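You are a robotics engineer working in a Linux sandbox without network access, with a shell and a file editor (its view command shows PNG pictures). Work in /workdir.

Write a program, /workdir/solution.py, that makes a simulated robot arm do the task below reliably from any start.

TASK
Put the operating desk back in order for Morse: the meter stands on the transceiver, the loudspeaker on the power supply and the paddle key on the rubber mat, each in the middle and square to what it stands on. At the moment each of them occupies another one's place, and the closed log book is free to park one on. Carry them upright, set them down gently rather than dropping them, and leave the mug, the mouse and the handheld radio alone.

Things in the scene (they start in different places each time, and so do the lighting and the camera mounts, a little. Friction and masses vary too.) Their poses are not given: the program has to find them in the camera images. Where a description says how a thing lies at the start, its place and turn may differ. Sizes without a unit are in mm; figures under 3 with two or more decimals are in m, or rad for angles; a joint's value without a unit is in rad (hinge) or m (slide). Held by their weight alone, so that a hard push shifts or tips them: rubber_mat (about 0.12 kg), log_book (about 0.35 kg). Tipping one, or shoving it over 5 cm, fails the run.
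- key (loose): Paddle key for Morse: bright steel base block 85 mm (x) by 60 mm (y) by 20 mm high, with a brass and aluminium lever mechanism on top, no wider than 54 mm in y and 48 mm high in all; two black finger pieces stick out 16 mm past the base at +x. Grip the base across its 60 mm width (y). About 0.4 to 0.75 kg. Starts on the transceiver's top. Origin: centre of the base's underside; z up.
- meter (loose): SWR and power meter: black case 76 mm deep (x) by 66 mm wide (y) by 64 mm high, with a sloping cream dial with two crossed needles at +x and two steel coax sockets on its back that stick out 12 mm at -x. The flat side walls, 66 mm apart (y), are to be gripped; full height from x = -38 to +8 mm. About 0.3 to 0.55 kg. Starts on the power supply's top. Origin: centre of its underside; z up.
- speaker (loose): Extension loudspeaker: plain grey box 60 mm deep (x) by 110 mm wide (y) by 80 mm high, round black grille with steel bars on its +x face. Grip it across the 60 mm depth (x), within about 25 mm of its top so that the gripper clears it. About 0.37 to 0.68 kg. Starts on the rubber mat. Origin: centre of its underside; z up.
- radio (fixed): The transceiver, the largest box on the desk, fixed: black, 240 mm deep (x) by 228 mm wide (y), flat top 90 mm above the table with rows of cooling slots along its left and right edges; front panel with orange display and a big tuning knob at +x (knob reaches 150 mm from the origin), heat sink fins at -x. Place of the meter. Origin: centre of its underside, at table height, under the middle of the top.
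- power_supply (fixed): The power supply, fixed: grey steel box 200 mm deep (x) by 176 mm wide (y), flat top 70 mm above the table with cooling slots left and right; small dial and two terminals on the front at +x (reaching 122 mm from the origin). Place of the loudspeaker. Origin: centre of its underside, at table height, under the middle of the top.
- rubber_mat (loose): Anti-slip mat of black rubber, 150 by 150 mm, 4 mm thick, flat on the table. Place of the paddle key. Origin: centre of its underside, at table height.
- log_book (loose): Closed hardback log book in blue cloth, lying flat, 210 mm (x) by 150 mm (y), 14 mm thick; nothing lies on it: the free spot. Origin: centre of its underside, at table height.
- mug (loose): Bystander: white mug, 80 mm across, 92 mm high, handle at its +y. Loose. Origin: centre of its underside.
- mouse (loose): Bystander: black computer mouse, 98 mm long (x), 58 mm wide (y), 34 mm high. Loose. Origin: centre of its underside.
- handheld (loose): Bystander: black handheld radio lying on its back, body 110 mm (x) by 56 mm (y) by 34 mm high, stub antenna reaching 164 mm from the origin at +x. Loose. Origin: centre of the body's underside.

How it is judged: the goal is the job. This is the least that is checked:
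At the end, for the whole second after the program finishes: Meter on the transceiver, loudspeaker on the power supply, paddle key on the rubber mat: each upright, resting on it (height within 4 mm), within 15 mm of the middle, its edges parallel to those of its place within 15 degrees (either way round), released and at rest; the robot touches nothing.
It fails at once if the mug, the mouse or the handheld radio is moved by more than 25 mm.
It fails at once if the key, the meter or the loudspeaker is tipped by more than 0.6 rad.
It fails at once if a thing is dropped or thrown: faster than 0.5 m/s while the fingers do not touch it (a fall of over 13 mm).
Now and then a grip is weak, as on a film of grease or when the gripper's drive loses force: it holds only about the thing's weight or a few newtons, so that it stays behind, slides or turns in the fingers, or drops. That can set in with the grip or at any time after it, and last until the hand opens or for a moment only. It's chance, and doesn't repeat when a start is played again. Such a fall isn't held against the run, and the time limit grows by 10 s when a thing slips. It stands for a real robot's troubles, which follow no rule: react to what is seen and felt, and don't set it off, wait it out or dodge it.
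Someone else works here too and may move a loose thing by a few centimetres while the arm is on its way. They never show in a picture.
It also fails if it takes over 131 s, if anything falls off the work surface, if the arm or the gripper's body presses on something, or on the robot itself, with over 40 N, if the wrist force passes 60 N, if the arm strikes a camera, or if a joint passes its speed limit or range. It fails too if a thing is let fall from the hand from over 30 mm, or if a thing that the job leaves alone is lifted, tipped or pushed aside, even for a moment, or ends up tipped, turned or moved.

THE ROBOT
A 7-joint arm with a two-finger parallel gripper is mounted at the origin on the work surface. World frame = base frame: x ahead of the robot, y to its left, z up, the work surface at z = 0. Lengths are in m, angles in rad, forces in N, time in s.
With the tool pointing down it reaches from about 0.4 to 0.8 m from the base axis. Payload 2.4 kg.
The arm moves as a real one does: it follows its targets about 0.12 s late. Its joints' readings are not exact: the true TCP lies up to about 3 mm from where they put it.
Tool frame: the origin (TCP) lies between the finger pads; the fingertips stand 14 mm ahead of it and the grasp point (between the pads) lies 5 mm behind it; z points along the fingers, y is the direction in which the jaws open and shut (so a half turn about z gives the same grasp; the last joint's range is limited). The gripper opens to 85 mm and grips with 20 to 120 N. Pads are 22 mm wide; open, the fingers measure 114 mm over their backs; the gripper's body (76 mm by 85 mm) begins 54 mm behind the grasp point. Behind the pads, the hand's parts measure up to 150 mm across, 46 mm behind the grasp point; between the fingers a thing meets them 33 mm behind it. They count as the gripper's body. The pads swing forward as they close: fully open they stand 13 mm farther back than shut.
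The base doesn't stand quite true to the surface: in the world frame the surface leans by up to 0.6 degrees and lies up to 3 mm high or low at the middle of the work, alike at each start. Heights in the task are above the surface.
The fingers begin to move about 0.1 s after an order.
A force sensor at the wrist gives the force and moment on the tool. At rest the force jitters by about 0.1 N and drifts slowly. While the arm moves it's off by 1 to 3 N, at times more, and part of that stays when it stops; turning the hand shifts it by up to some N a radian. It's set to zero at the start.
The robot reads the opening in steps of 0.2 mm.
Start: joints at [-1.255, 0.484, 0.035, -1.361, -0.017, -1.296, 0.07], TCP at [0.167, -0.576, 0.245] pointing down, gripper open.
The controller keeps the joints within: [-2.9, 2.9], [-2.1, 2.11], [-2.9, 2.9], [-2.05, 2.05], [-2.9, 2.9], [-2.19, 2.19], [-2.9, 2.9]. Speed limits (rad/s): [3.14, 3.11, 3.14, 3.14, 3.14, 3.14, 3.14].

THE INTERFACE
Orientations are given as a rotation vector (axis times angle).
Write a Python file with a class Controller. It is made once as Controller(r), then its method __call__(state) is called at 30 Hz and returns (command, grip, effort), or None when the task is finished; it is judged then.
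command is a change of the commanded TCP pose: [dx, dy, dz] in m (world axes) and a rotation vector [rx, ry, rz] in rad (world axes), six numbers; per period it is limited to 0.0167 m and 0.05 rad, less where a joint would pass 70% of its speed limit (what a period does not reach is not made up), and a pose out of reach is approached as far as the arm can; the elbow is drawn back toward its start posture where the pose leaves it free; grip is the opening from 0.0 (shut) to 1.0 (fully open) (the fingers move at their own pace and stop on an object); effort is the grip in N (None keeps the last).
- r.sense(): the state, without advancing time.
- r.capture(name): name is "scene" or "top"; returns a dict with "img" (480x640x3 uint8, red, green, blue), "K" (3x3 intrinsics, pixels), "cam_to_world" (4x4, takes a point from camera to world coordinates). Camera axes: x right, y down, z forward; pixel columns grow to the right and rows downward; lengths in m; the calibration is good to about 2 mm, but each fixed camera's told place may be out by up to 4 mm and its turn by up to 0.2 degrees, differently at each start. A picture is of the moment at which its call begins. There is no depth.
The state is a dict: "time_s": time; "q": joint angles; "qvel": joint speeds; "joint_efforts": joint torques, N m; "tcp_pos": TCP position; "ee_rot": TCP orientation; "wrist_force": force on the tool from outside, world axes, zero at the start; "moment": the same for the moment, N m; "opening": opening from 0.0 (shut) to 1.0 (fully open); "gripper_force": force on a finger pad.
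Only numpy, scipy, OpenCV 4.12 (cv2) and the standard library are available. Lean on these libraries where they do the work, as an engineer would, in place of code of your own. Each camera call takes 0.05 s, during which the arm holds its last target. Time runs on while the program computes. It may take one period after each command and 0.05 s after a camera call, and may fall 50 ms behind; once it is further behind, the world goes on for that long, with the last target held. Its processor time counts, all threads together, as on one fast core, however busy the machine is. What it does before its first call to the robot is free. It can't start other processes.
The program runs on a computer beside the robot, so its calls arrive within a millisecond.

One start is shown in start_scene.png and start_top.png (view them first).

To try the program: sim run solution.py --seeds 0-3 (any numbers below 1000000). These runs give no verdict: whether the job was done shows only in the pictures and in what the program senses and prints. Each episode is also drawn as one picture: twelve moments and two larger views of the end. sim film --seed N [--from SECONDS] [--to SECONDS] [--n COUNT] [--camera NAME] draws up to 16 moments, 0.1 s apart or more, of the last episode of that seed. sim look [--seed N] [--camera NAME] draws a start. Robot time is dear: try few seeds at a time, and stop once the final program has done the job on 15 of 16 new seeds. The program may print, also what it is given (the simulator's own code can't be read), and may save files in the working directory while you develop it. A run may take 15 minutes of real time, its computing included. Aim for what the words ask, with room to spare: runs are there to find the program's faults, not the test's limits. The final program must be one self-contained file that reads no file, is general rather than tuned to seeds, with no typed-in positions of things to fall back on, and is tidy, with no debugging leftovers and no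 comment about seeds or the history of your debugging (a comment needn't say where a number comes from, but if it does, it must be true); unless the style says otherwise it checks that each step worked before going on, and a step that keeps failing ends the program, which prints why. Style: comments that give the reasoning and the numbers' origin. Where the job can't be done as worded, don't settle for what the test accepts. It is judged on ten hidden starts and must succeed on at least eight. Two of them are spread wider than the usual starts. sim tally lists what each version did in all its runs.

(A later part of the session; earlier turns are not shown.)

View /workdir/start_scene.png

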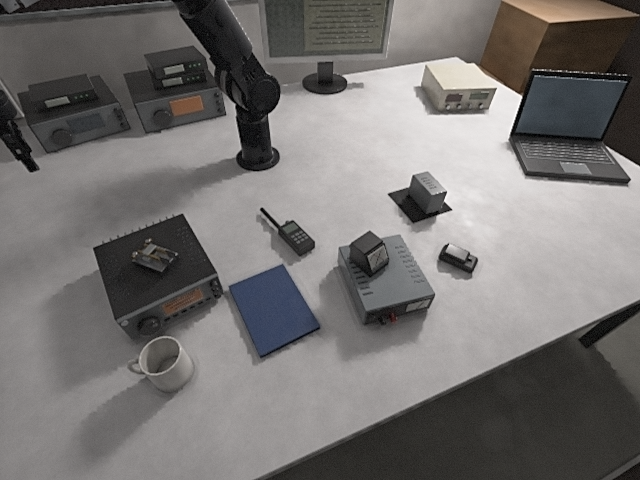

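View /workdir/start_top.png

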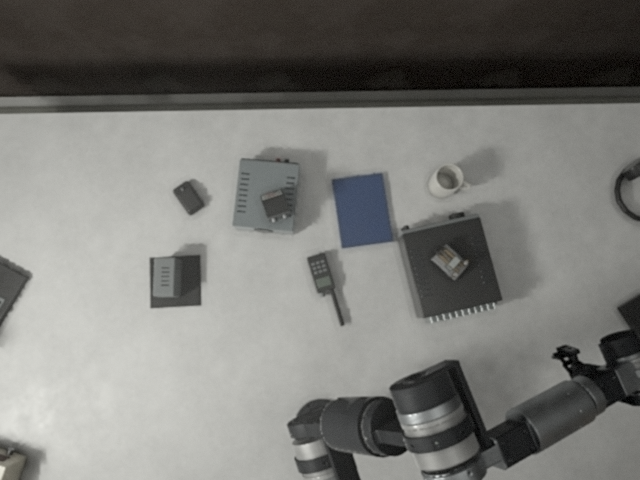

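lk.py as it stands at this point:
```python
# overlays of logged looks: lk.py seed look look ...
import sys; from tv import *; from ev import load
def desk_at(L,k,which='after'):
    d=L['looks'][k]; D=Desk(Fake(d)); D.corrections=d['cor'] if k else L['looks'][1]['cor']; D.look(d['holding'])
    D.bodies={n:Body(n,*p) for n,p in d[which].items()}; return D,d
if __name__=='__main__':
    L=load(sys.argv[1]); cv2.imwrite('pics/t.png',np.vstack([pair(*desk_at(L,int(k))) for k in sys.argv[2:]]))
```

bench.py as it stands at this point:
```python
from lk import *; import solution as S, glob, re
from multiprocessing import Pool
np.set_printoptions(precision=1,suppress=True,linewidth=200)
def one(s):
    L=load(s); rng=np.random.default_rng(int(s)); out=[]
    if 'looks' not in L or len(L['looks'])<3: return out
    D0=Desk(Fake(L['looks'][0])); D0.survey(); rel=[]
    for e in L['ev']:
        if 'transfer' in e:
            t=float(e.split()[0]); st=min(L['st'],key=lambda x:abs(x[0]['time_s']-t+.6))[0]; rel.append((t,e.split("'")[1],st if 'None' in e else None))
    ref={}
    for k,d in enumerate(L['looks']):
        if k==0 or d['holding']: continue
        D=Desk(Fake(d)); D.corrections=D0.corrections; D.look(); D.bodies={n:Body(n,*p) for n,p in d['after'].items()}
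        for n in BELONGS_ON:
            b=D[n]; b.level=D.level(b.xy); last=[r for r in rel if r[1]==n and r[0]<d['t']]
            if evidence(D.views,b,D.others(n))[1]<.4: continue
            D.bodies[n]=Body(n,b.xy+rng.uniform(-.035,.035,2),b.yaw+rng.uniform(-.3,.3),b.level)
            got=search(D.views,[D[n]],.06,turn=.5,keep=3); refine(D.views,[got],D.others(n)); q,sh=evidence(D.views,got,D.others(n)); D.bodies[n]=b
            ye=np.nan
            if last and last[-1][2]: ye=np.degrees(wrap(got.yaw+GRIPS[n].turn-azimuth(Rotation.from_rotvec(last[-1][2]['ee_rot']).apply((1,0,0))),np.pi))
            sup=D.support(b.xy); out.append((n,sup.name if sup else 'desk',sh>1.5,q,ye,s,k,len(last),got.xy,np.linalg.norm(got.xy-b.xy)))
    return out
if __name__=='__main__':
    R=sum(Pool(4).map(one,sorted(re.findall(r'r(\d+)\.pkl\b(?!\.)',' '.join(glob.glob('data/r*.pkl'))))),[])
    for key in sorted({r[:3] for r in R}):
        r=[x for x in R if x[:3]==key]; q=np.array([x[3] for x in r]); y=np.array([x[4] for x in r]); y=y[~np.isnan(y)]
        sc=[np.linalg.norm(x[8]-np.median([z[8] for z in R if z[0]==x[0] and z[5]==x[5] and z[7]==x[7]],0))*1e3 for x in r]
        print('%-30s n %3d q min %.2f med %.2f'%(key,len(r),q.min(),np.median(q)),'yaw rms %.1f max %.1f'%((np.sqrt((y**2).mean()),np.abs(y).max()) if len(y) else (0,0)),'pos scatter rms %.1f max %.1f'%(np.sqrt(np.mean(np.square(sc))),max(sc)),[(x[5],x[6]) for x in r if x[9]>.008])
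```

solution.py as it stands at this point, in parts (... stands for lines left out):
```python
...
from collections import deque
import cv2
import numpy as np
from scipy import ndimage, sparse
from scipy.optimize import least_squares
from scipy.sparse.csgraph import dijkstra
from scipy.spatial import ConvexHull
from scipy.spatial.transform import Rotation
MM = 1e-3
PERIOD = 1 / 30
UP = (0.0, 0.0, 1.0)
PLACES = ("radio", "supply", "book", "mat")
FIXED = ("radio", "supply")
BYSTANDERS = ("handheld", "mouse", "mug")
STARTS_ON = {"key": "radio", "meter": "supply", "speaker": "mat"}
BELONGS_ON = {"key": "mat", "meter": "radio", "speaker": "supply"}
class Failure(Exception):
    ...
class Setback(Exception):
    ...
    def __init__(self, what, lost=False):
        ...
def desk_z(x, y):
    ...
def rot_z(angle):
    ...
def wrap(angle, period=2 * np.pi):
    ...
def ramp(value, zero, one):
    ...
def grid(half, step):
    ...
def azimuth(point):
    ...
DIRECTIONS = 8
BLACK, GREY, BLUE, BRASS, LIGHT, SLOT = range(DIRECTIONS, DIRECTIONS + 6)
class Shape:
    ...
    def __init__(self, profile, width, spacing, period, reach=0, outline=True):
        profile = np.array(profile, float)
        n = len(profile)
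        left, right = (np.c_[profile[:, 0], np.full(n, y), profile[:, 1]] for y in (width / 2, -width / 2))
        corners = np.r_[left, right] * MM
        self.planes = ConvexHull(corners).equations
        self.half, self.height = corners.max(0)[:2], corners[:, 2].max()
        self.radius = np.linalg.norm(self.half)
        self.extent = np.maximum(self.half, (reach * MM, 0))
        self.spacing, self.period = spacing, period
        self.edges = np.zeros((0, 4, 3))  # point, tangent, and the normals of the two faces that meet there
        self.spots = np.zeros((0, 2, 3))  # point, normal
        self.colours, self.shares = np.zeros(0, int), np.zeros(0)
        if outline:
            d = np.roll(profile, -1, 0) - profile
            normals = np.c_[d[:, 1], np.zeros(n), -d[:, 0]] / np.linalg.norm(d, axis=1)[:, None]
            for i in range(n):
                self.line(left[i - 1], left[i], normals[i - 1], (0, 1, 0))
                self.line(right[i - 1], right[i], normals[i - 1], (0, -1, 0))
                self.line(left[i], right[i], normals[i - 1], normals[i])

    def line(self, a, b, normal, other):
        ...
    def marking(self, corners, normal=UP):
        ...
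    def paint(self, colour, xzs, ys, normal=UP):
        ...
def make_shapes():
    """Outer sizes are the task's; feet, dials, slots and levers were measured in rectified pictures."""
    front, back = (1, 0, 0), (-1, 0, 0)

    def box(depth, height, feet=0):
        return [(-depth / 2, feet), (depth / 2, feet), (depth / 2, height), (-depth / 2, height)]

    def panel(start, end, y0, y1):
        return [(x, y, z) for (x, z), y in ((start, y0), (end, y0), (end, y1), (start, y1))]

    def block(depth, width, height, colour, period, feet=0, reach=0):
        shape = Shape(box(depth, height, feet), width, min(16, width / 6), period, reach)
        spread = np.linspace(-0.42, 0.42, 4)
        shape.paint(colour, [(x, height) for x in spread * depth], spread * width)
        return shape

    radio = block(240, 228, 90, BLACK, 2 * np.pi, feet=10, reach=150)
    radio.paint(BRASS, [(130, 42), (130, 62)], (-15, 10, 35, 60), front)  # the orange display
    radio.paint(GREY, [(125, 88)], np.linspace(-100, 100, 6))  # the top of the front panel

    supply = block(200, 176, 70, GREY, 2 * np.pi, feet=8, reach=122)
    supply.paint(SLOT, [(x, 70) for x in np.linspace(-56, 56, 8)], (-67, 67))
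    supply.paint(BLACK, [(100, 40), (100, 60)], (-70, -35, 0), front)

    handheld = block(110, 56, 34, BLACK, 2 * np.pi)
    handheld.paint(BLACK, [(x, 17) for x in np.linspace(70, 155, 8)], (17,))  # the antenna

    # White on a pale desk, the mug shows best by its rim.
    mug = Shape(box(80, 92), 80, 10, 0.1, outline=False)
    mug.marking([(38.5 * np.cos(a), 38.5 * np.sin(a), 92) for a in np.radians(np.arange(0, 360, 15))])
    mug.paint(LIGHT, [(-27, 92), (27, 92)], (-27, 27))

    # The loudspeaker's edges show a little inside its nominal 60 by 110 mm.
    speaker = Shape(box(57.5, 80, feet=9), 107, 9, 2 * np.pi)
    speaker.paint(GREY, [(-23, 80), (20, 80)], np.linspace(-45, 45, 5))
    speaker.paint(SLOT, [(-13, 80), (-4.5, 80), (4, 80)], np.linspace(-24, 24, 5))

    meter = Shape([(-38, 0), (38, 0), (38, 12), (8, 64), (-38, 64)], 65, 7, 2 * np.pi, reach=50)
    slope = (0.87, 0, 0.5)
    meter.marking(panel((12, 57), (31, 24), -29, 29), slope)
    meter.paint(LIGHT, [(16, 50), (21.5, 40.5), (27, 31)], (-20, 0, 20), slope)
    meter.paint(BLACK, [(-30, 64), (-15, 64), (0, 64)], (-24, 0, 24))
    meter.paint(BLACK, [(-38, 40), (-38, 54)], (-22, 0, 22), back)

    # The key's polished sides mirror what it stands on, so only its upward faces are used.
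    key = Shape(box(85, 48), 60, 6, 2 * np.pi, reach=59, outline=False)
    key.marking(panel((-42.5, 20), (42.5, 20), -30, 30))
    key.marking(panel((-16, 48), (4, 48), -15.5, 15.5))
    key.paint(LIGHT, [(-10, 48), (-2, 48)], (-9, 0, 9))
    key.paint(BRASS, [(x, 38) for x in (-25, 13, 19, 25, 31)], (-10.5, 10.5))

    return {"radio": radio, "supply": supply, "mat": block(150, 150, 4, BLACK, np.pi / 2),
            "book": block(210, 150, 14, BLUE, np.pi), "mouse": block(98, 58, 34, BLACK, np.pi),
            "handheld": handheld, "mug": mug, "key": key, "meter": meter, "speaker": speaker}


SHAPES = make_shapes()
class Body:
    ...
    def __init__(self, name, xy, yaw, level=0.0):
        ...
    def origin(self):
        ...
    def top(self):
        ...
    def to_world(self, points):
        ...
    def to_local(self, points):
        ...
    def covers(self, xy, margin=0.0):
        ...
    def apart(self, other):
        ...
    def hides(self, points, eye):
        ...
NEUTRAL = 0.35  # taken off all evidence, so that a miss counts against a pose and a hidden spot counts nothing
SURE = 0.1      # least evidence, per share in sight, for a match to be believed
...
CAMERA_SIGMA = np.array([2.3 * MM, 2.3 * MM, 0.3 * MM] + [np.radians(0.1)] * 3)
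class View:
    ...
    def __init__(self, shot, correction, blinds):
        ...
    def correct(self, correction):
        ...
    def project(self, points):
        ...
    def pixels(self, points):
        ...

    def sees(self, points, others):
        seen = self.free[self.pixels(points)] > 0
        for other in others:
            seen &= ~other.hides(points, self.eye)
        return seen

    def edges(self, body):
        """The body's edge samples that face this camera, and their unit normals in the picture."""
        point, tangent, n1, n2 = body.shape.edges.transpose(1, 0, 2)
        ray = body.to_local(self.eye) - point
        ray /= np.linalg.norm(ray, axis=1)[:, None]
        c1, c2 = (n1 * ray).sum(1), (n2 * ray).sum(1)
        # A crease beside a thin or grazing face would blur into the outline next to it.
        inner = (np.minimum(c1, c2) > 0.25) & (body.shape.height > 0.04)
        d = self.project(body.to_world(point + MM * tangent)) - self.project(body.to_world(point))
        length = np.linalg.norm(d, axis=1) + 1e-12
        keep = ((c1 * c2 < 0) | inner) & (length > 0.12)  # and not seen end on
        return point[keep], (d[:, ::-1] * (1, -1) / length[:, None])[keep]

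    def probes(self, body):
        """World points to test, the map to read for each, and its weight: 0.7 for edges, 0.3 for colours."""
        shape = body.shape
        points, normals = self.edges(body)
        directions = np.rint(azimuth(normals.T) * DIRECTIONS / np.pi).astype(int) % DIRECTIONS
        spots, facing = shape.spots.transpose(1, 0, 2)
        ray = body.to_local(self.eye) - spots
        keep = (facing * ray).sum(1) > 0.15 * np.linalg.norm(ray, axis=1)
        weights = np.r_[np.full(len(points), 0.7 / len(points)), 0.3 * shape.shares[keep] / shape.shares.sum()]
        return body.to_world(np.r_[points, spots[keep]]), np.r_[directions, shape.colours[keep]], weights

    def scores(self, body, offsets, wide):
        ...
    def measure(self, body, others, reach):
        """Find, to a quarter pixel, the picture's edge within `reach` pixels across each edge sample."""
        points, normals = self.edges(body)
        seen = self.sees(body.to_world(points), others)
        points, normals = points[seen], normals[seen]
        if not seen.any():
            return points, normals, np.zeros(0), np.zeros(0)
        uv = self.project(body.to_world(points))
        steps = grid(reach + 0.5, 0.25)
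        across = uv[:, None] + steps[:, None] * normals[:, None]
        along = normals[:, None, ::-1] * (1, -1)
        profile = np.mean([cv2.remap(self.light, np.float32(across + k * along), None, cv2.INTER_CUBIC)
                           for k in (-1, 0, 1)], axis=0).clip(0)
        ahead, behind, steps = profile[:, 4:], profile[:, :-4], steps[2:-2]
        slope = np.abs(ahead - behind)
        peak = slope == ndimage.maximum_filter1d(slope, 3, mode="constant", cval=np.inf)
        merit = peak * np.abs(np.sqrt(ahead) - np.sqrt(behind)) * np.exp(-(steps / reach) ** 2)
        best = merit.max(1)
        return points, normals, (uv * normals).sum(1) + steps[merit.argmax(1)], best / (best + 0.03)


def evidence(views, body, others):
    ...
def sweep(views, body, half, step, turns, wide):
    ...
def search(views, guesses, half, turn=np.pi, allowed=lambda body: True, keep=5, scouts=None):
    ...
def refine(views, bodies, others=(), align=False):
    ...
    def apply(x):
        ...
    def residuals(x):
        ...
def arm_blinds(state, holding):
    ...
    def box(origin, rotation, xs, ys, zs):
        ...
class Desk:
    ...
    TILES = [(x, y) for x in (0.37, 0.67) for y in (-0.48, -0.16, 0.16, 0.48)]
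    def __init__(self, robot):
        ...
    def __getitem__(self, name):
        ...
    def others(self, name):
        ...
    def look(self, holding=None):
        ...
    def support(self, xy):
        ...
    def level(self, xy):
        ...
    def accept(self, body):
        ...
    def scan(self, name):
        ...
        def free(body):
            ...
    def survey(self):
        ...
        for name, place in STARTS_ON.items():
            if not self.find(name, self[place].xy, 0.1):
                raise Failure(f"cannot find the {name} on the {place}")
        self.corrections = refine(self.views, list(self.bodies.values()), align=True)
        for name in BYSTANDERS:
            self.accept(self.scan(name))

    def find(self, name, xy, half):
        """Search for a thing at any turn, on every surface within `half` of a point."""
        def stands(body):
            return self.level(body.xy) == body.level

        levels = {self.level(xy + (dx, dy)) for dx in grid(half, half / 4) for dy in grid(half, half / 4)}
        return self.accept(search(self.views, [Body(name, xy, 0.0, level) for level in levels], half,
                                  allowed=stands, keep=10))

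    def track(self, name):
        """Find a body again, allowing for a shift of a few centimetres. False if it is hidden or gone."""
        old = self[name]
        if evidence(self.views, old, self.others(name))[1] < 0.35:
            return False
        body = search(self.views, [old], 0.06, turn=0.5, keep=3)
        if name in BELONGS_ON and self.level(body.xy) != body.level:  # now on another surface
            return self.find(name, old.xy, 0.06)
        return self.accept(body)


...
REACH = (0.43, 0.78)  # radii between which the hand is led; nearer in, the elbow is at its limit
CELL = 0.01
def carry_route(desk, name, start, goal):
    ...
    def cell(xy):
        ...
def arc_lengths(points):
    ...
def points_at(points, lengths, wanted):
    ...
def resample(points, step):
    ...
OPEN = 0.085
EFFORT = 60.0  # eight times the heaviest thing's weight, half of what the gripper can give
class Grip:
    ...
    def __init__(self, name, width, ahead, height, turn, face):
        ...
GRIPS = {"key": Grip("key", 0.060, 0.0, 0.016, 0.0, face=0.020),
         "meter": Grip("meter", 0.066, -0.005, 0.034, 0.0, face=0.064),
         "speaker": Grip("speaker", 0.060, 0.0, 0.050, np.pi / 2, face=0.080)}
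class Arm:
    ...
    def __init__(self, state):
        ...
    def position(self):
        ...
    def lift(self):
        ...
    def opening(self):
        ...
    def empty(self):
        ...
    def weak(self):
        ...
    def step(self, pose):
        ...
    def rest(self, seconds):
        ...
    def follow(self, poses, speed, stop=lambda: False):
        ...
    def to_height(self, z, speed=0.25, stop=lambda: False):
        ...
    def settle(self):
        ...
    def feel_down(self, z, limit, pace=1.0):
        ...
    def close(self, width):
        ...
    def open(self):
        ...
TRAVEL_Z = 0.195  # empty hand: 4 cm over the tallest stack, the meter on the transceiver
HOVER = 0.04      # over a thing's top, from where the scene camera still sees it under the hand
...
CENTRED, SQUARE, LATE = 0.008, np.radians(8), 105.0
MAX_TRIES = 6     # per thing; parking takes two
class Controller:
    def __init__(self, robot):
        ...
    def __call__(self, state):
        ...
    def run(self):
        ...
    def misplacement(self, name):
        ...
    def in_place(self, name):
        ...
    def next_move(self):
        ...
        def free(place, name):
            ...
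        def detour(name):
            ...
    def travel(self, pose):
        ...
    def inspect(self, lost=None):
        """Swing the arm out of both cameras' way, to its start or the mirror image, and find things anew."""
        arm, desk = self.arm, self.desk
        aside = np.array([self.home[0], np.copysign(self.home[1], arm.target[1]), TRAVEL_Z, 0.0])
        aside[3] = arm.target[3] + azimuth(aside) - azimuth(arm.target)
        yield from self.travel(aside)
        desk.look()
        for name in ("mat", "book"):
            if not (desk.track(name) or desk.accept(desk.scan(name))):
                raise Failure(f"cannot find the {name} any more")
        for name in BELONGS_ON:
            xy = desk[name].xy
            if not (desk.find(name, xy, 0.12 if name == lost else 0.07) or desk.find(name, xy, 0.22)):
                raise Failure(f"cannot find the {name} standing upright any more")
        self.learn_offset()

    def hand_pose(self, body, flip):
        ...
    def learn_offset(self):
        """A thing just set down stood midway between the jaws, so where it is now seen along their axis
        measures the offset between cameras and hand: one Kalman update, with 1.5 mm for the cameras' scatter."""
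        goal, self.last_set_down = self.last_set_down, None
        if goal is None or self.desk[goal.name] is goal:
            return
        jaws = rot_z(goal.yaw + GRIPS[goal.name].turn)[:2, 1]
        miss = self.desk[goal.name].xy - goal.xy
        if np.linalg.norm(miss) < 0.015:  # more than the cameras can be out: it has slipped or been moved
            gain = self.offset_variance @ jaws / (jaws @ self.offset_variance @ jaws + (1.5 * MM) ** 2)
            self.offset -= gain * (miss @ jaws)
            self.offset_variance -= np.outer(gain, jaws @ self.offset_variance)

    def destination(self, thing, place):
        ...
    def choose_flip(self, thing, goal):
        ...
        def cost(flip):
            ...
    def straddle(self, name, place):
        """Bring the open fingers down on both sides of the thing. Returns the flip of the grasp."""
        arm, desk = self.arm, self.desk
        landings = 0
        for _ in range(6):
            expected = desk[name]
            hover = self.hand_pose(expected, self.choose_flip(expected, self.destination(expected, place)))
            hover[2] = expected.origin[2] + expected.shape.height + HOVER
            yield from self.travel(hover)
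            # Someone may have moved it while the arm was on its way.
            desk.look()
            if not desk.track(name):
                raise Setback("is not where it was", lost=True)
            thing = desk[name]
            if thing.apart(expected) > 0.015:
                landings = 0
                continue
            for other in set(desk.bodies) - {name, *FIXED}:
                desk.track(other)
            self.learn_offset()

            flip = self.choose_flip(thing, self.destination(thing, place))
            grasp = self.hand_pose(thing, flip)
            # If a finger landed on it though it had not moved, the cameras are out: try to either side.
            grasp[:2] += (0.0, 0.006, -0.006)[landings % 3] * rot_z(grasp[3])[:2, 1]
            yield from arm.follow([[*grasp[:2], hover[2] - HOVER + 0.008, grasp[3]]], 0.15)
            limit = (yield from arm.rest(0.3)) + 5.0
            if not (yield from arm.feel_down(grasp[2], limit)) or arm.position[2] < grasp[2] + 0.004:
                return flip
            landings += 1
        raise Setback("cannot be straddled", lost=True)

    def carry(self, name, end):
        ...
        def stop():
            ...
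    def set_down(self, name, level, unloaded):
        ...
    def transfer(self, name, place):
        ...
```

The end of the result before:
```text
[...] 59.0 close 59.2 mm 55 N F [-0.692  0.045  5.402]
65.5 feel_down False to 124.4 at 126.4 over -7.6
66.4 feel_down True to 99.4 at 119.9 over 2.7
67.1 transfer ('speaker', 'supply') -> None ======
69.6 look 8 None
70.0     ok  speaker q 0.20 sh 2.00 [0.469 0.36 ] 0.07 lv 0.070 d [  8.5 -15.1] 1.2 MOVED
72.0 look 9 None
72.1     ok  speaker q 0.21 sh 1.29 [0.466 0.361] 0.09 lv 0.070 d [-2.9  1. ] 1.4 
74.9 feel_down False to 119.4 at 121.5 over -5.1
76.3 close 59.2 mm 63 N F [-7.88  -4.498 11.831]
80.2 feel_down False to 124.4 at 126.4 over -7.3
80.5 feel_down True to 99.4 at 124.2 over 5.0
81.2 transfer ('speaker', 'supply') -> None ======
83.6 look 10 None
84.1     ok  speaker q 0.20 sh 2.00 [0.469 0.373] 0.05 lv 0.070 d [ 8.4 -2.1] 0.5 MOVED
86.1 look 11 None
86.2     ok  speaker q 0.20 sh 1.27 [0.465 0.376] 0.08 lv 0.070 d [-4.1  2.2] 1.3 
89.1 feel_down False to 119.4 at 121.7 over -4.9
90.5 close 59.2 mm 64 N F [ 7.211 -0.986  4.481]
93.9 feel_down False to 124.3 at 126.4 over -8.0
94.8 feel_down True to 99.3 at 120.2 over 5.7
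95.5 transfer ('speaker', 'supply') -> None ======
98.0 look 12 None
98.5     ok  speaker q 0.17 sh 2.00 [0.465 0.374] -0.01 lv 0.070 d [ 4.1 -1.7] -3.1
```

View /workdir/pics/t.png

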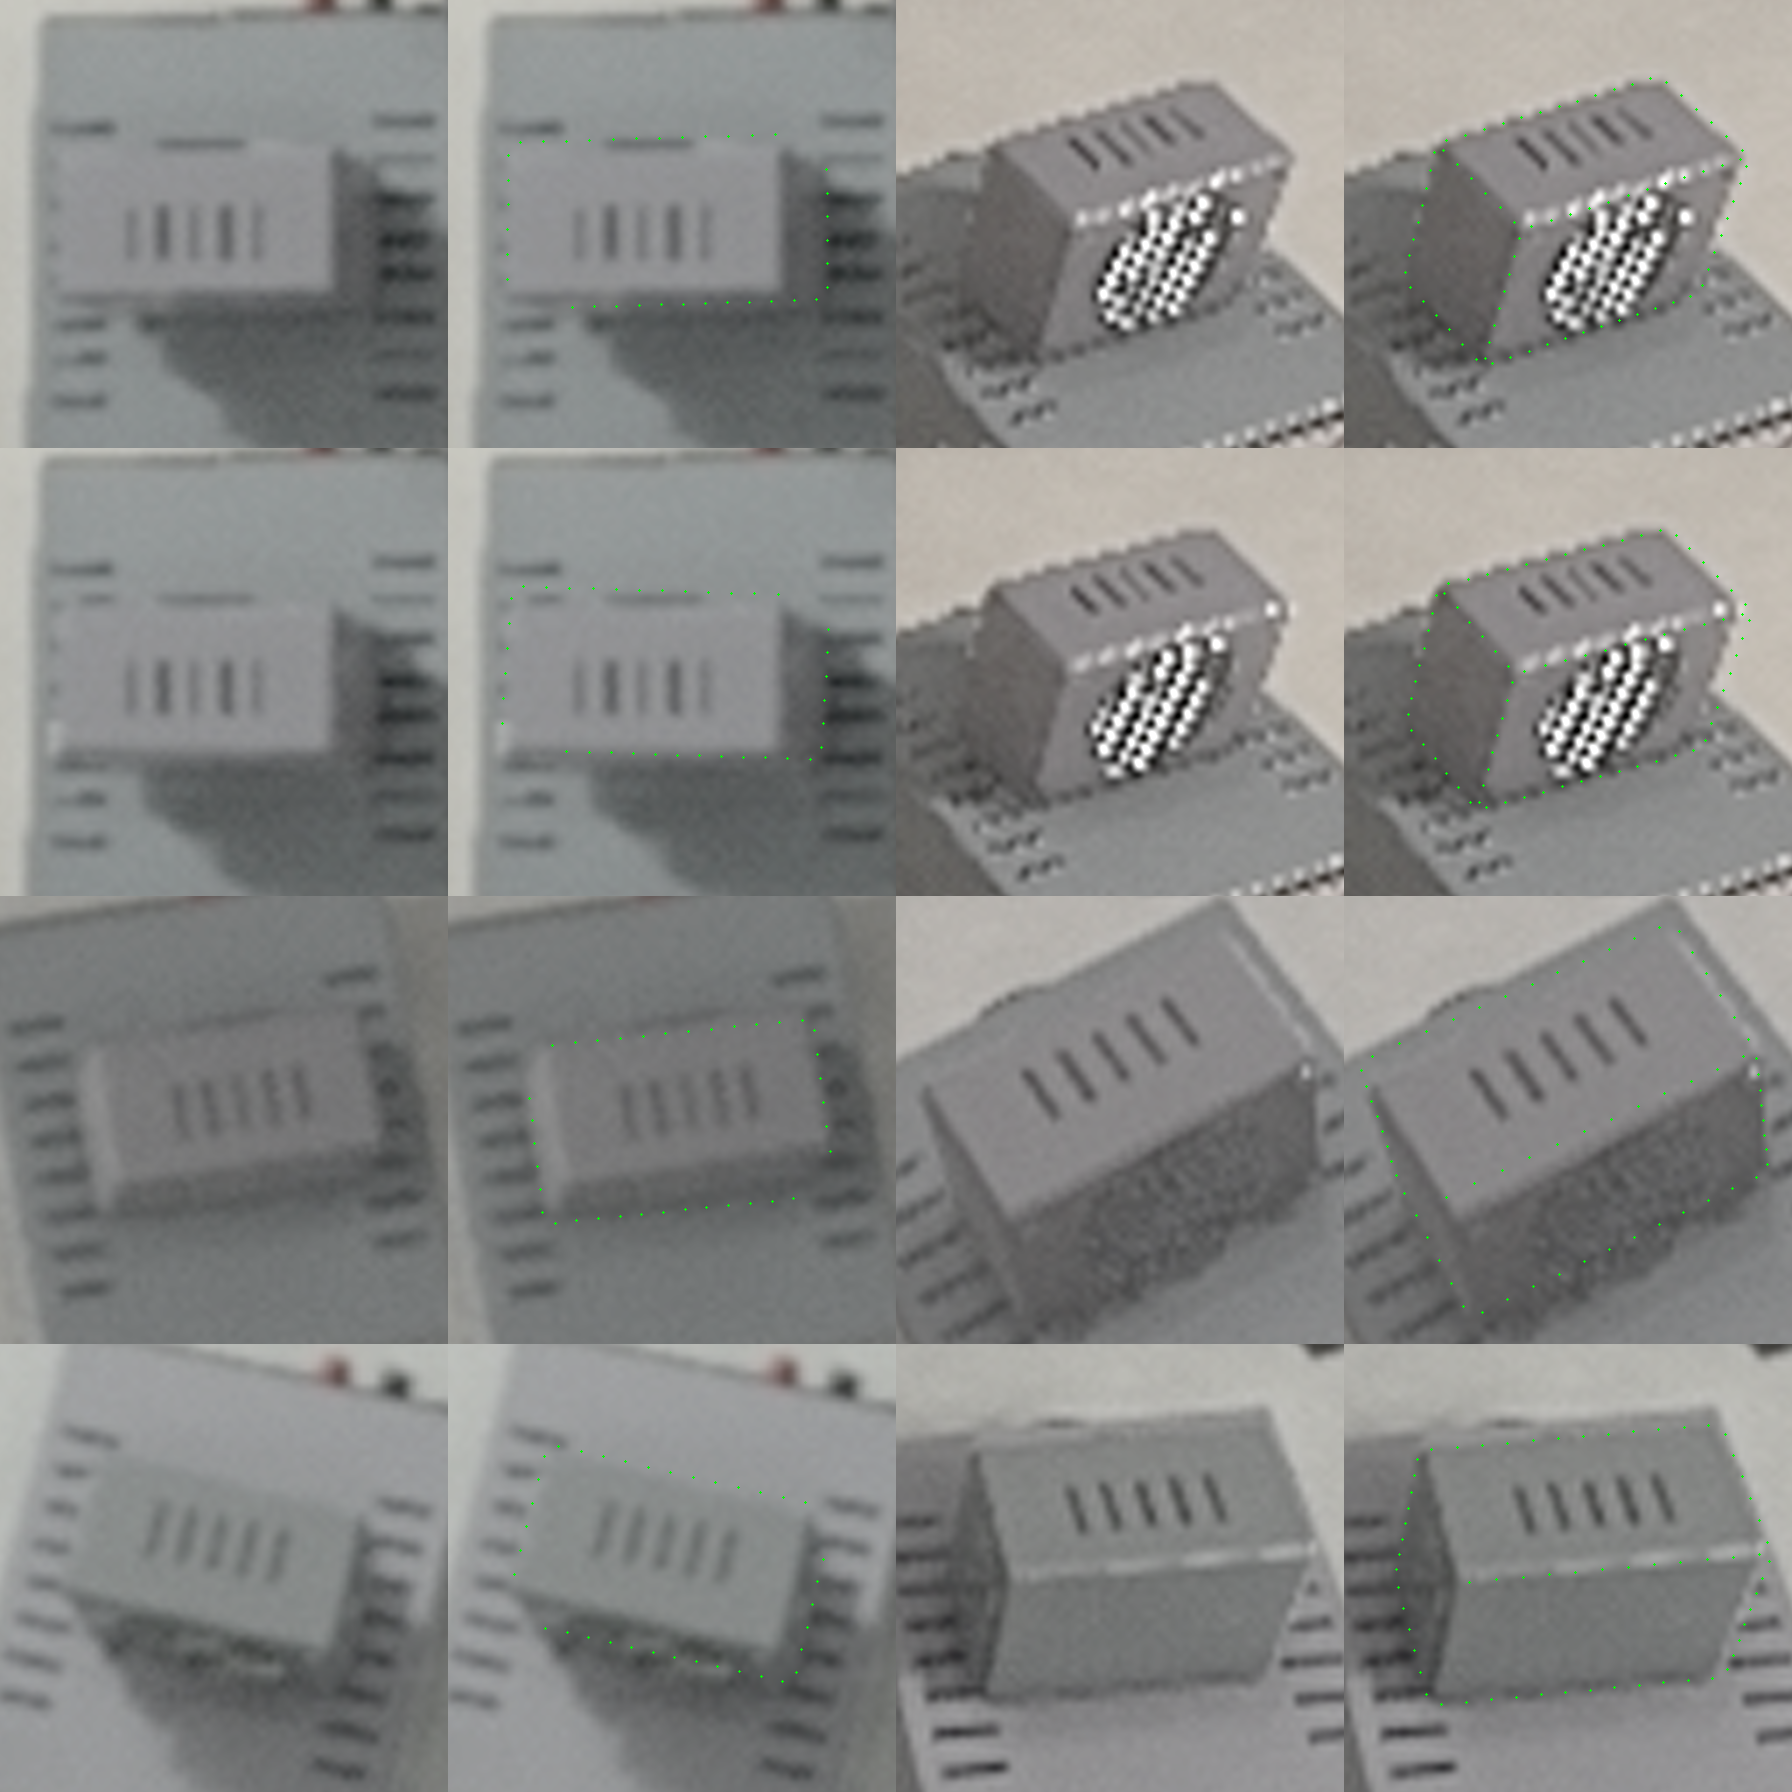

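```bash
cd /workdir; mkdir -p data/fault; mv data/r17.pkl data/r18.pkl data/r19.pkl data/r20.pkl data/fault/; rm -f data/*.part
python3 - <<'E'
b=open('bench.py').read()
b=b.replace("out.append((n,","je=np.nan\n            if last and last[-1][2]: j=Rotation.from_rotvec(last[-1][2]['ee_rot']).apply((0,1,0))[:2]; j=j*np.sign(j[np.abs(j).argmax()]); je=(got.xy-last[-1][2]['tcp_pos'][:2])@j*1e3\n            out.append((n,").replace("            sup=D.support(b.xy); je","            sup=D.support(b.xy); je").replace("np.linalg.norm(got.xy-b.xy)))","np.linalg.norm(got.xy-b.xy),je))")
b=b.replace("b=D[n]; b.level","b=D[n]\n            if k==len(L['looks'])-1: b.yaw=Body(n,*d['before'][n]).yaw\n            b.level")
b=b.replace("[(x[5],x[6]) for x in r if x[9]>.008])","'jaw mean %.1f sd %.1f'%(np.nanmean([x[10] for x in r]),np.nanstd([x[10] for x in r])),[(x[5],x[6]) for x in r if x[9]>.012])").replace("from lk import *;","import warnings; warnings.simplefilter('ignore')\nfrom lk import *;")
open('bench.py','w').write(b)
E
python3 bench.py; python3 - <<'E'
s=open('solution.py').read()
def rep(a,b):
    global s
    assert s.count(a)==1,a
    s=s.replace(a,b)
rep('''        # A crease beside a thin or grazing face would blur into the outline next to it.
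        inner = (np.minimum(c1, c2) > 0.25) & (body.shape.height > 0.04)
''','''        # A crease beside a face that shows under 8 mm (3 pixels) wide would blur into the outline next to it.
        inner = np.minimum(c1, c2) * body.shape.height > 0.008
''')
open('solution.py','w').write(s)
E
echo; python3 bench.py; python3 - <<'E'
s=open('solution.py').read()
def rep(a,b):
    global s
    assert s.count(a)==1,a
    s=s.replace(a,b)
rep('''        self.spots = np.zeros((0, 2, 3))''','''        self.searched = None  # how many of the edges a search uses, if the later ones are too fine for it
        self.spots = np.zeros((0, 2, 3))''')
rep('''(4, 80)], np.linspace(-24, 24, 5))
''','''(4, 80)], np.linspace(-24, 24, 5))
    # On the equally grey supply its slots are its only crisp edges.
    speaker.searched = len(speaker.edges)
    for y in np.linspace(-24, 24, 5):
        speaker.marking(panel((-16.5, 80), (7.5, 80), y - 2.4, y + 2.4))
''')
rep("    def edges(self, body):","    def edges(self, body, count=None):")
rep("body.shape.edges.transpose","body.shape.edges[:count].transpose")
rep('''        points, normals = self.edges(body)
        directions''','''        points, normals = self.edges(body, shape.searched)
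        directions''')
open('solution.py','w').write(s)
E
echo; python3 bench.py | grep speaker
```

```text
('key', 'book', np.False_)     n   8 q min 0.06 med 0.19 yaw rms 0.9 max 2.3 pos scatter rms 0.7 max 1.6 jaw mean -1.3 sd 1.6 []
('key', 'book', np.True_)      n  10 q min 0.18 med 0.24 yaw rms 0.5 max 0.9 pos scatter rms 0.3 max 0.7 jaw mean -1.3 sd 1.9 []
('key', 'mat', np.False_)      n   2 q min 0.07 med 0.19 yaw rms 0.6 max 0.6 pos scatter rms 0.9 max 1.3 jaw mean -2.8 sd 1.1 []
('key', 'mat', np.True_)       n  33 q min 0.21 med 0.33 yaw rms 0.7 max 1.7 pos scatter rms 0.1 max 0.3 jaw mean -1.9 sd 1.7 []
('key', 'radio', np.False_)    n  18 q min 0.19 med 0.33 yaw rms 0.0 max 0.0 pos scatter rms 0.4 max 1.0 jaw mean nan sd nan []
('key', 'radio', np.True_)     n  17 q min 0.25 med 0.35 yaw rms 0.0 max 0.0 pos scatter rms 0.2 max 0.5 jaw mean nan sd nan []
('meter', 'book', np.False_)   n   5 q min 0.21 med 0.25 yaw rms 3.3 max 6.6 pos scatter rms 1.4 max 2.2 jaw mean -0.4 sd 1.8 []
('meter', 'book', np.True_)    n   9 q min 0.21 med 0.27 yaw rms 3.0 max 5.6 pos scatter rms 0.3 max 0.5 jaw mean -0.4 sd 1.4 []
('meter', 'radio', np.True_)   n  36 q min 0.15 med 0.22 yaw rms 1.8 max 3.9 pos scatter rms 0.4 max 1.8 jaw mean -1.4 sd 1.6 []
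('meter', 'supply', np.False_) n  17 q min 0.16 med 0.30 yaw rms 0.0 max 0.0 pos scatter rms 0.9 max 1.9 jaw mean nan sd nan []
('meter', 'supply', np.True_)  n  20 q min 0.19 med 0.31 yaw rms 0.0 max 0.0 pos scatter rms 0.5 max 1.7 jaw mean nan sd nan []
('speaker', 'book', np.False_) n   6 q min 0.13 med 0.20 yaw rms 1.4 max 2.3 pos scatter rms 2.0 max 3.7 jaw mean -1.7 sd 1.4 []
('speaker', 'book', np.True_)  n  13 q min 0.19 med 0.29 yaw rms 0.9 max 1.6 pos scatter rms 0.3 max 0.6 jaw mean -2.5 sd 1.7 []
('speaker', 'mat', np.False_)  n  19 q min 0.25 med 0.34 yaw rms 0.0 max 0.0 pos scatter rms 0.4 max 0.8 jaw mean nan sd nan []
('speaker', 'mat', np.True_)   n  17 q min 0.29 med 0.39 yaw rms 0.0 max 0.0 pos scatter rms 0.2 max 0.5 jaw mean nan sd nan []
('speaker', 'supply', np.True_) n  33 q min 0.11 med 0.19 yaw rms 1.4 max 3.9 pos scatter rms 0.7 max 2.2 jaw mean 0.1 sd 1.7 []

('key', 'book', np.False_)     n   8 q min 0.07 med 0.19 yaw rms 0.9 max 2.4 pos scatter rms 0.8 max 1.8 jaw mean -1.2 sd 1.9 []
('key', 'book', np.True_)      n  10 q min 0.18 med 0.24 yaw rms 0.6 max 1.2 pos scatter rms 0.2 max 0.7 jaw mean -1.0 sd 2.2 []
('key', 'mat', np.False_)      n   2 q min 0.07 med 0.19 yaw rms 0.5 max 0.6 pos scatter rms 0.9 max 1.3 jaw mean -2.2 sd 1.6 []
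('key', 'mat', np.True_)       n  33 q min 0.21 med 0.33 yaw rms 0.8 max 1.7 pos scatter rms 0.1 max 0.3 jaw mean -1.8 sd 1.6 []
('key', 'radio', np.False_)    n  18 q min 0.18 med 0.33 yaw rms 0.0 max 0.0 pos scatter rms 0.3 max 0.7 jaw mean nan sd nan []
('key', 'radio', np.True_)     n  17 q min 0.25 med 0.35 yaw rms 0.0 max 0.0 pos scatter rms 0.2 max 0.5 jaw mean nan sd nan []
('meter', 'book', np.False_)   n   5 q min 0.21 med 0.26 yaw rms 3.4 max 6.6 pos scatter rms 1.3 max 2.3 jaw mean -0.5 sd 2.0 []
('meter', 'book', np.True_)    n   9 q min 0.21 med 0.26 yaw rms 3.9 max 7.0 pos scatter rms 0.3 max 0.6 jaw mean -0.1 sd 1.5 []
('meter', 'radio', np.True_)   n  36 q min 0.15 med 0.22 yaw rms 1.8 max 3.9 pos scatter rms 0.4 max 1.5 jaw mean -1.4 sd 1.7 []
('meter', 'supply', np.False_) n  17 q min 0.14 med 0.29 yaw rms 0.0 max 0.0 pos scatter rms 0.8 max 1.7 jaw mean nan sd nan []
('meter', 'supply', np.True_)  n  20 q min 0.23 med 0.29 yaw rms 0.0 max 0.0 pos scatter rms 0.3 max 1.1 jaw mean nan sd nan []
('speaker', 'book', np.False_) n   6 q min 0.16 med 0.21 yaw rms 1.2 max 2.4 pos scatter rms 1.2 max 1.7 jaw mean -1.9 sd 1.6 []
('speaker', 'book', np.True_)  n  13 q min 0.19 med 0.28 yaw rms 0.7 max 1.3 pos scatter rms 0.3 max 0.6 jaw mean -2.4 sd 1.5 []
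('speaker', 'mat', np.False_)  n  19 q min 0.24 med 0.34 yaw rms 0.0 max 0.0 pos scatter rms 0.5 max 1.1 jaw mean nan sd nan []
('speaker', 'mat', np.True_)   n  17 q min 0.31 med 0.38 yaw rms 0.0 max 0.0 pos scatter rms 0.2 max 0.6 jaw mean nan sd nan []
('speaker', 'supply', np.True_) n  33 q min 0.13 med 0.22 yaw rms 1.1 max 3.2 pos scatter rms 0.5 max 2.2 jaw mean -0.0 sd 1.8 []

('speaker', 'book', np.False_) n   6 q min 0.17 med 0.22 yaw rms 1.3 max 2.5 pos scatter rms 1.7 max 3.4 jaw mean -1.5 sd 1.5 []
('speaker', 'book', np.True_)  n  13 q min 0.21 med 0.29 yaw rms 0.9 max 1.2 pos scatter rms 0.2 max 0.3 jaw mean -2.0 sd 1.5 []
('speaker', 'mat', np.False_)  n  19 q min 0.25 med 0.35 yaw rms 0.0 max 0.0 pos scatter rms 0.3 max 0.8 jaw mean nan sd nan []
('speaker', 'mat', np.True_)   n  17 q min 0.31 med 0.39 yaw rms 0.0 max 0.0 pos scatter rms 0.1 max 0.3 jaw mean nan sd nan []
('speaker', 'supply', np.True_) n  33 q min 0.16 med 0.23 yaw rms 1.2 max 3.3 pos scatter rms 0.2 max 0.6 jaw mean -0.3 sd 1.7 []
```

```bash
cd /workdir; cat > mfit.py <<'E'
from lk import *; import solution as S, glob, re
np.set_printoptions(precision=1,suppress=True,linewidth=200)
Ds=[]
for s in sorted(re.findall(r'r(\d+)\.pkl',' '.join(glob.glob('data/r*.pkl')))):
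    L=load(s); rel=[]
    for e in L['ev']:
        if 'transfer' in e and "'meter'" in e: t=float(e.split()[0]); rel.append((t,min(L['st'],key=lambda x:abs(x[0]['time_s']-t+.6))[0]))
    seen=set()
    for k,d in enumerate(L['looks']):
        last=[r for r in rel if r[0]<d['t']]
        if k==0 or d['holding'] or len(last) in seen: continue
        D,_=desk_at(L,k); b=D['meter']
        if evidence(D.views,b,D.others('meter'))[1]<1.5: continue
        seen.add(len(last)); D.known=bool(last); D.id=f'{s}:{k}:meter'
        if last: e=wrap(b.yaw-azimuth(Rotation.from_rotvec(last[-1][1]['ee_rot']).apply((1,0,0))),np.pi); b.yaw-=e; D.e=np.degrees(e)
        for v in D.views: v.wide=None
        Ds.append(D)
print(len(Ds),sorted([(round(abs(D.e),1),D.id) for D in Ds if D.known])[-5:])
def mk(p):
    m=Shape([(p[0],p[1]),(p[2],p[1]),(p[2],p[3]),(p[4],p[5]),(p[0],p[5])],p[6],7,2*np.pi,reach=50)
    m.marking([(x,y,z) for (x,z),y in (((p[7],p[8]),-p[11]),((p[9],p[10]),-p[11]),((p[9],p[10]),p[11]),((p[7],p[8]),p[11]))],(.87,0,.5)); return m
p=np.array([-38,0,38,12,8,64,65,12,57,31,24,29.]); p0=p.copy(); sh=SHAPES['meter']
for it in range(6):
    sh.edges=mk(p).edges; J=np.array([(mk(p+1e-4*e).edges[:,0]-sh.edges[:,0])/1e-4 for e in np.eye(12)])
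    M=[[(v,v.measure(D['meter'],D.others('meter'),2.5 if it<3 else 1.7)) for v in D.views] for D in Ds]
    I=[[np.linalg.norm(m[0][:,None]-sh.edges[:,0],axis=2).argmin(1) for v,m in mm] for mm in M]
    def res(x):
        r=[np.array([3,.3,.3,.3,.3,3,.3,.3,.3,.3,.3,.3])*(p+x[:12]-p0)]; P=sh.edges[:,0]+np.tensordot(x[:12],J,1)
        for i,D in enumerate(Ds):
            b=Body('meter',D['meter'].xy+x[12+3*i:14+3*i]*MM,D['meter'].yaw+x[14+3*i]*.02*(not D.known),D['meter'].level)
            r+=[w*((v.project(b.to_world(P[ix]))*nn).sum(1)-at) for (v,(_,nn,at,w)),ix in zip(M[i],I[i])]
        return np.concatenate(r+[1e-3*x[12:]])
    x=least_squares(res,np.zeros(12+3*len(Ds)),loss='soft_l1',f_scale=.5,max_nfev=4).x; p+=x[:12]
    for i,D in enumerate(Ds): D['meter'].xy=D['meter'].xy+x[12+3*i:14+3*i]*MM; D['meter'].yaw+=x[14+3*i]*.02*(not D.known)
    print(p,np.std(res(x)))
import subprocess; subprocess.run(['python3','zz.py']+[i for _,i in sorted([(abs(D.e),D.id) for D in Ds if D.known])[-4:]])
E
python3 mfit.py
```

View /workdir/pics/t.png

```text
34 [(np.float64(3.0), '1:4:meter'), (np.float64(3.1), '9:7:meter'), (np.float64(4.5), '5:6:meter'), (np.float64(4.8), '13:3:meter'), (np.float64(4.8), '9:3:meter')]
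[-38.4  -0.5  36.3  13.7  10.1  64.6  63.1  12.8  57.5  32.5  27.7  28.2] 0.5662338088090763
[-38.1  -0.9  36.2  16.2  11.8  64.7  62.2  13.5  57.8  33.3  28.7  28.2] 0.5514940785386946
[-38.   -1.2  36.   16.5  12.8  64.2  61.8  13.6  57.8  33.4  28.6  28.2] 0.54981122220932
[-38.   -1.1  36.1  16.2  13.   63.7  61.7  13.5  57.8  33.3  28.8  28.2] 0.42396289158531536
[-38.   -1.3  36.   16.2  13.2  63.3  61.5  13.5  57.9  33.3  28.8  28.1] 0.41444208477155764
[-38.   -1.2  36.   16.2  13.4  62.8  61.5  13.4  57.9  33.3  28.9  28.1] 0.41168188384926474
```

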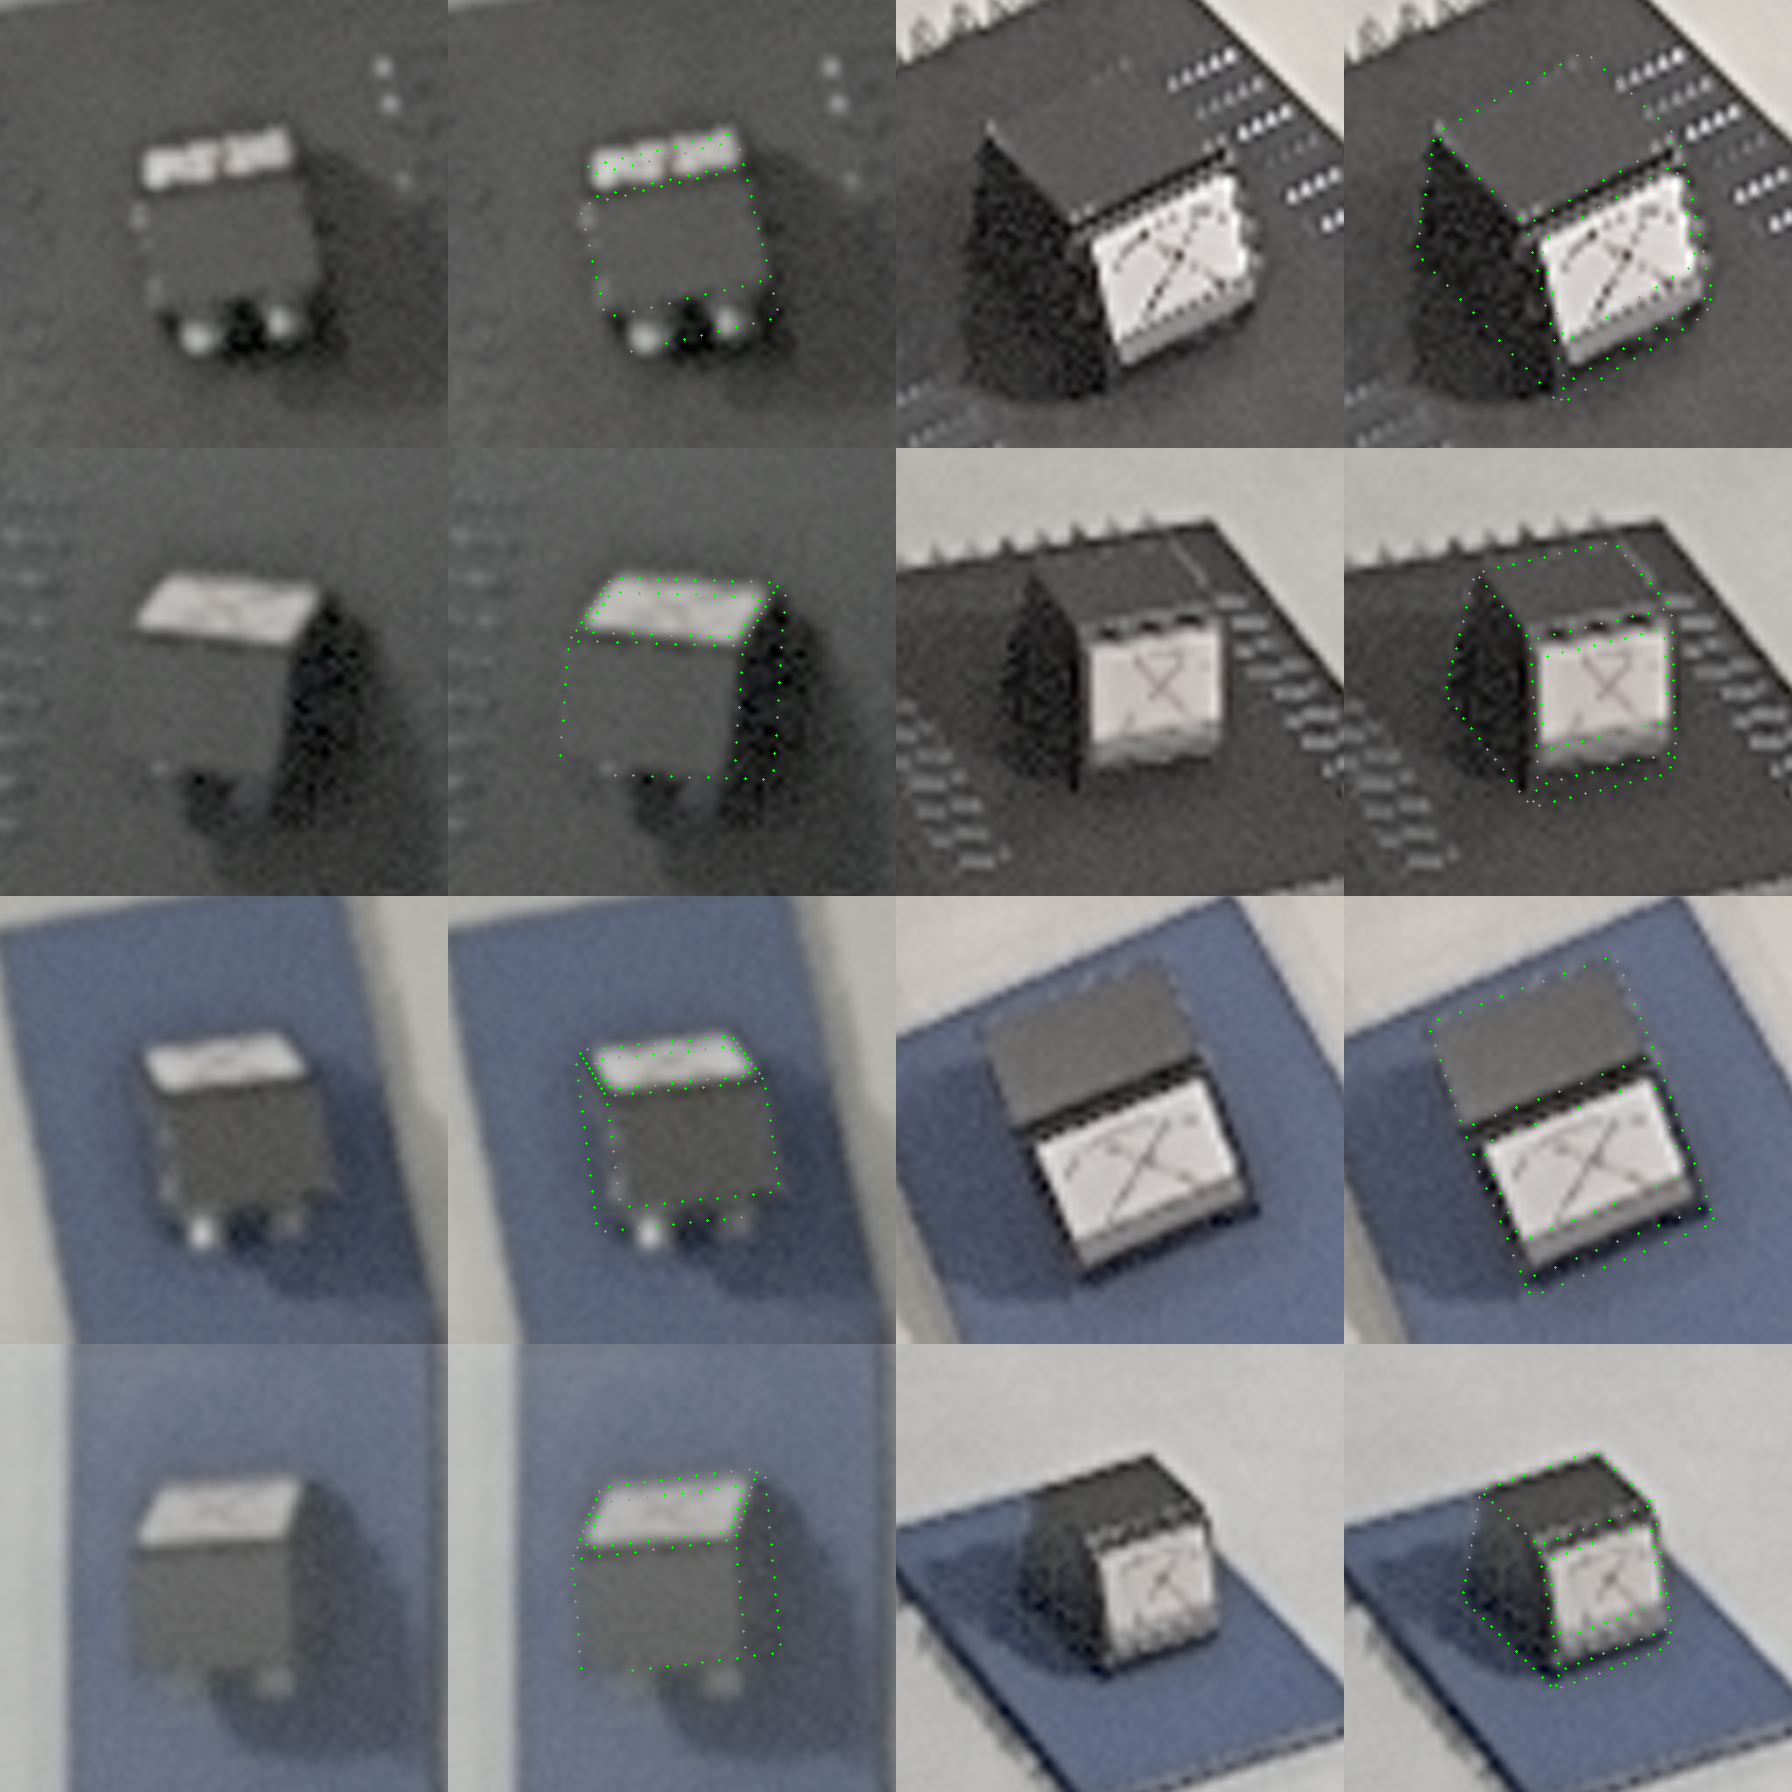

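```bash
cd /workdir; python3 - <<'E'
s=open('solution.py').read()
def rep(a,b):
    global s
    assert s.count(a)==1,a
    s=s.replace(a,b)
rep("[(-38, 0), (38, 0), (38, 12), (8, 64), (-38, 64)], 65,","[(-38, 0), (37, 0), (37, 16), (9, 64), (-38, 64)], 64,")
rep("panel((12, 57), (31, 24), -29, 29)","panel((13.5, 58), (33.3, 28.8), -28, 28)")
rep("[(16, 50), (21.5, 40.5), (27, 31)]","[(18, 51), (23, 43.5), (28, 36)]")
rep('''    def find(self, name, xy, half):
        """Search for a thing at any turn, on every surface within `half` of a point."""
        def stands(body):
            return self.level(body.xy) == body.level

''','''    def vacant(self, body):
        """Nothing else is known to be there; the meter's model would also fit the handheld radio fairly well."""
        others = [other for other in self.others(body.name) if other.name not in PLACES]
        return not any(other.covers(body.xy, 0.015) for other in others)

    def find(self, name, xy, half):
        """Search for a thing at any turn, on every surface within `half` of a point."""
        def stands(body):
            return self.level(body.xy) == body.level and self.vacant(body)

''')
rep('''        body = search(self.views, [old], 0.06, turn=0.5, keep=3)
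        if name in BELONGS_ON and self.level''','''        body = search(self.views, [old], 0.06, turn=0.5, allowed=lambda b: name in PLACES or self.vacant(b), keep=3)
        if body and name in BELONGS_ON and self.level''')
rep('''        for name in BELONGS_ON:
            xy = desk[name].xy
            if not (desk.find(name, xy, 0.12 if name == lost else 0.07) or desk.find(name, xy, 0.22)):
''','''        for name in sorted(BELONGS_ON, key=lambda n: n == lost):
            xy = desk[name].xy
            if not ((name != lost and desk.track(name)) or desk.find(name, xy, 0.13) or desk.find(name, xy, 0.24)):
''')
rep("with 1.5 mm for the cameras' scatter","with 2 mm for the scatter of a fit")
rep("(1.5 * MM) ** 2","(2 * MM) ** 2")
rep("for other in set(desk.bodies) - {name, *FIXED}:","for other in [n for n in desk.bodies if n not in (name, *FIXED)]:")
open('solution.py','w').write(s)
E
python3 bench.py | grep meter;  python3 tv.py | awk '{print $1,$15,$17}' | tr '\n' ';'
```

```text
('meter', 'book', np.False_)   n   5 q min 0.21 med 0.29 yaw rms 1.7 max 2.7 pos scatter rms 0.8 max 1.4 jaw mean -0.3 sd 2.2 []
('meter', 'book', np.True_)    n   9 q min 0.21 med 0.26 yaw rms 2.6 max 5.4 pos scatter rms 0.5 max 1.1 jaw mean -0.2 sd 1.9 []
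('meter', 'radio', np.True_)   n  36 q min 0.15 med 0.23 yaw rms 1.0 max 2.1 pos scatter rms 0.3 max 0.8 jaw mean -1.4 sd 1.6 []
('meter', 'supply', np.False_) n  17 q min 0.17 med 0.33 yaw rms 0.0 max 0.0 pos scatter rms 0.4 max 1.1 jaw mean nan sd nan []
('meter', 'supply', np.True_)  n  20 q min 0.23 med 0.31 yaw rms 0.0 max 0.0 pos scatter rms 0.2 max 0.6 jaw mean nan sd nan []
0 0.26(0.18) 0.32;1 0.33(0.26) 0.40;2 0.33(0.18) 0.42;3 0.32(0.22) 0.40;4 0.29(0.20) 0.35;5 0.30(0.21) 0.38;6 0.28(0.18) 0.30;7 0.27(0.22) 0.34;8 0.33(0.26) 0.36;9 0.31(0.21) 0.41;10 0.26(0.19) 0.36;11 0.34(0.22) 0.40;12 0.25(0.09) 0.39;13 0.30(0.20) 0.42;14 0.26(0.18) 0.40;15 0.20(0.05) 0.37;16 0.34(0.17) 0.40;17 0.30(0.20) 0.37;18 0.26(0.15) 0.41;19 0.32(0.19) 0.32;20 0.25(0.18) 0.38;21 0.29(0.16) 0.36;22 0.23(0.20) 0.34;23 0.24(0.12) 0.37;
```

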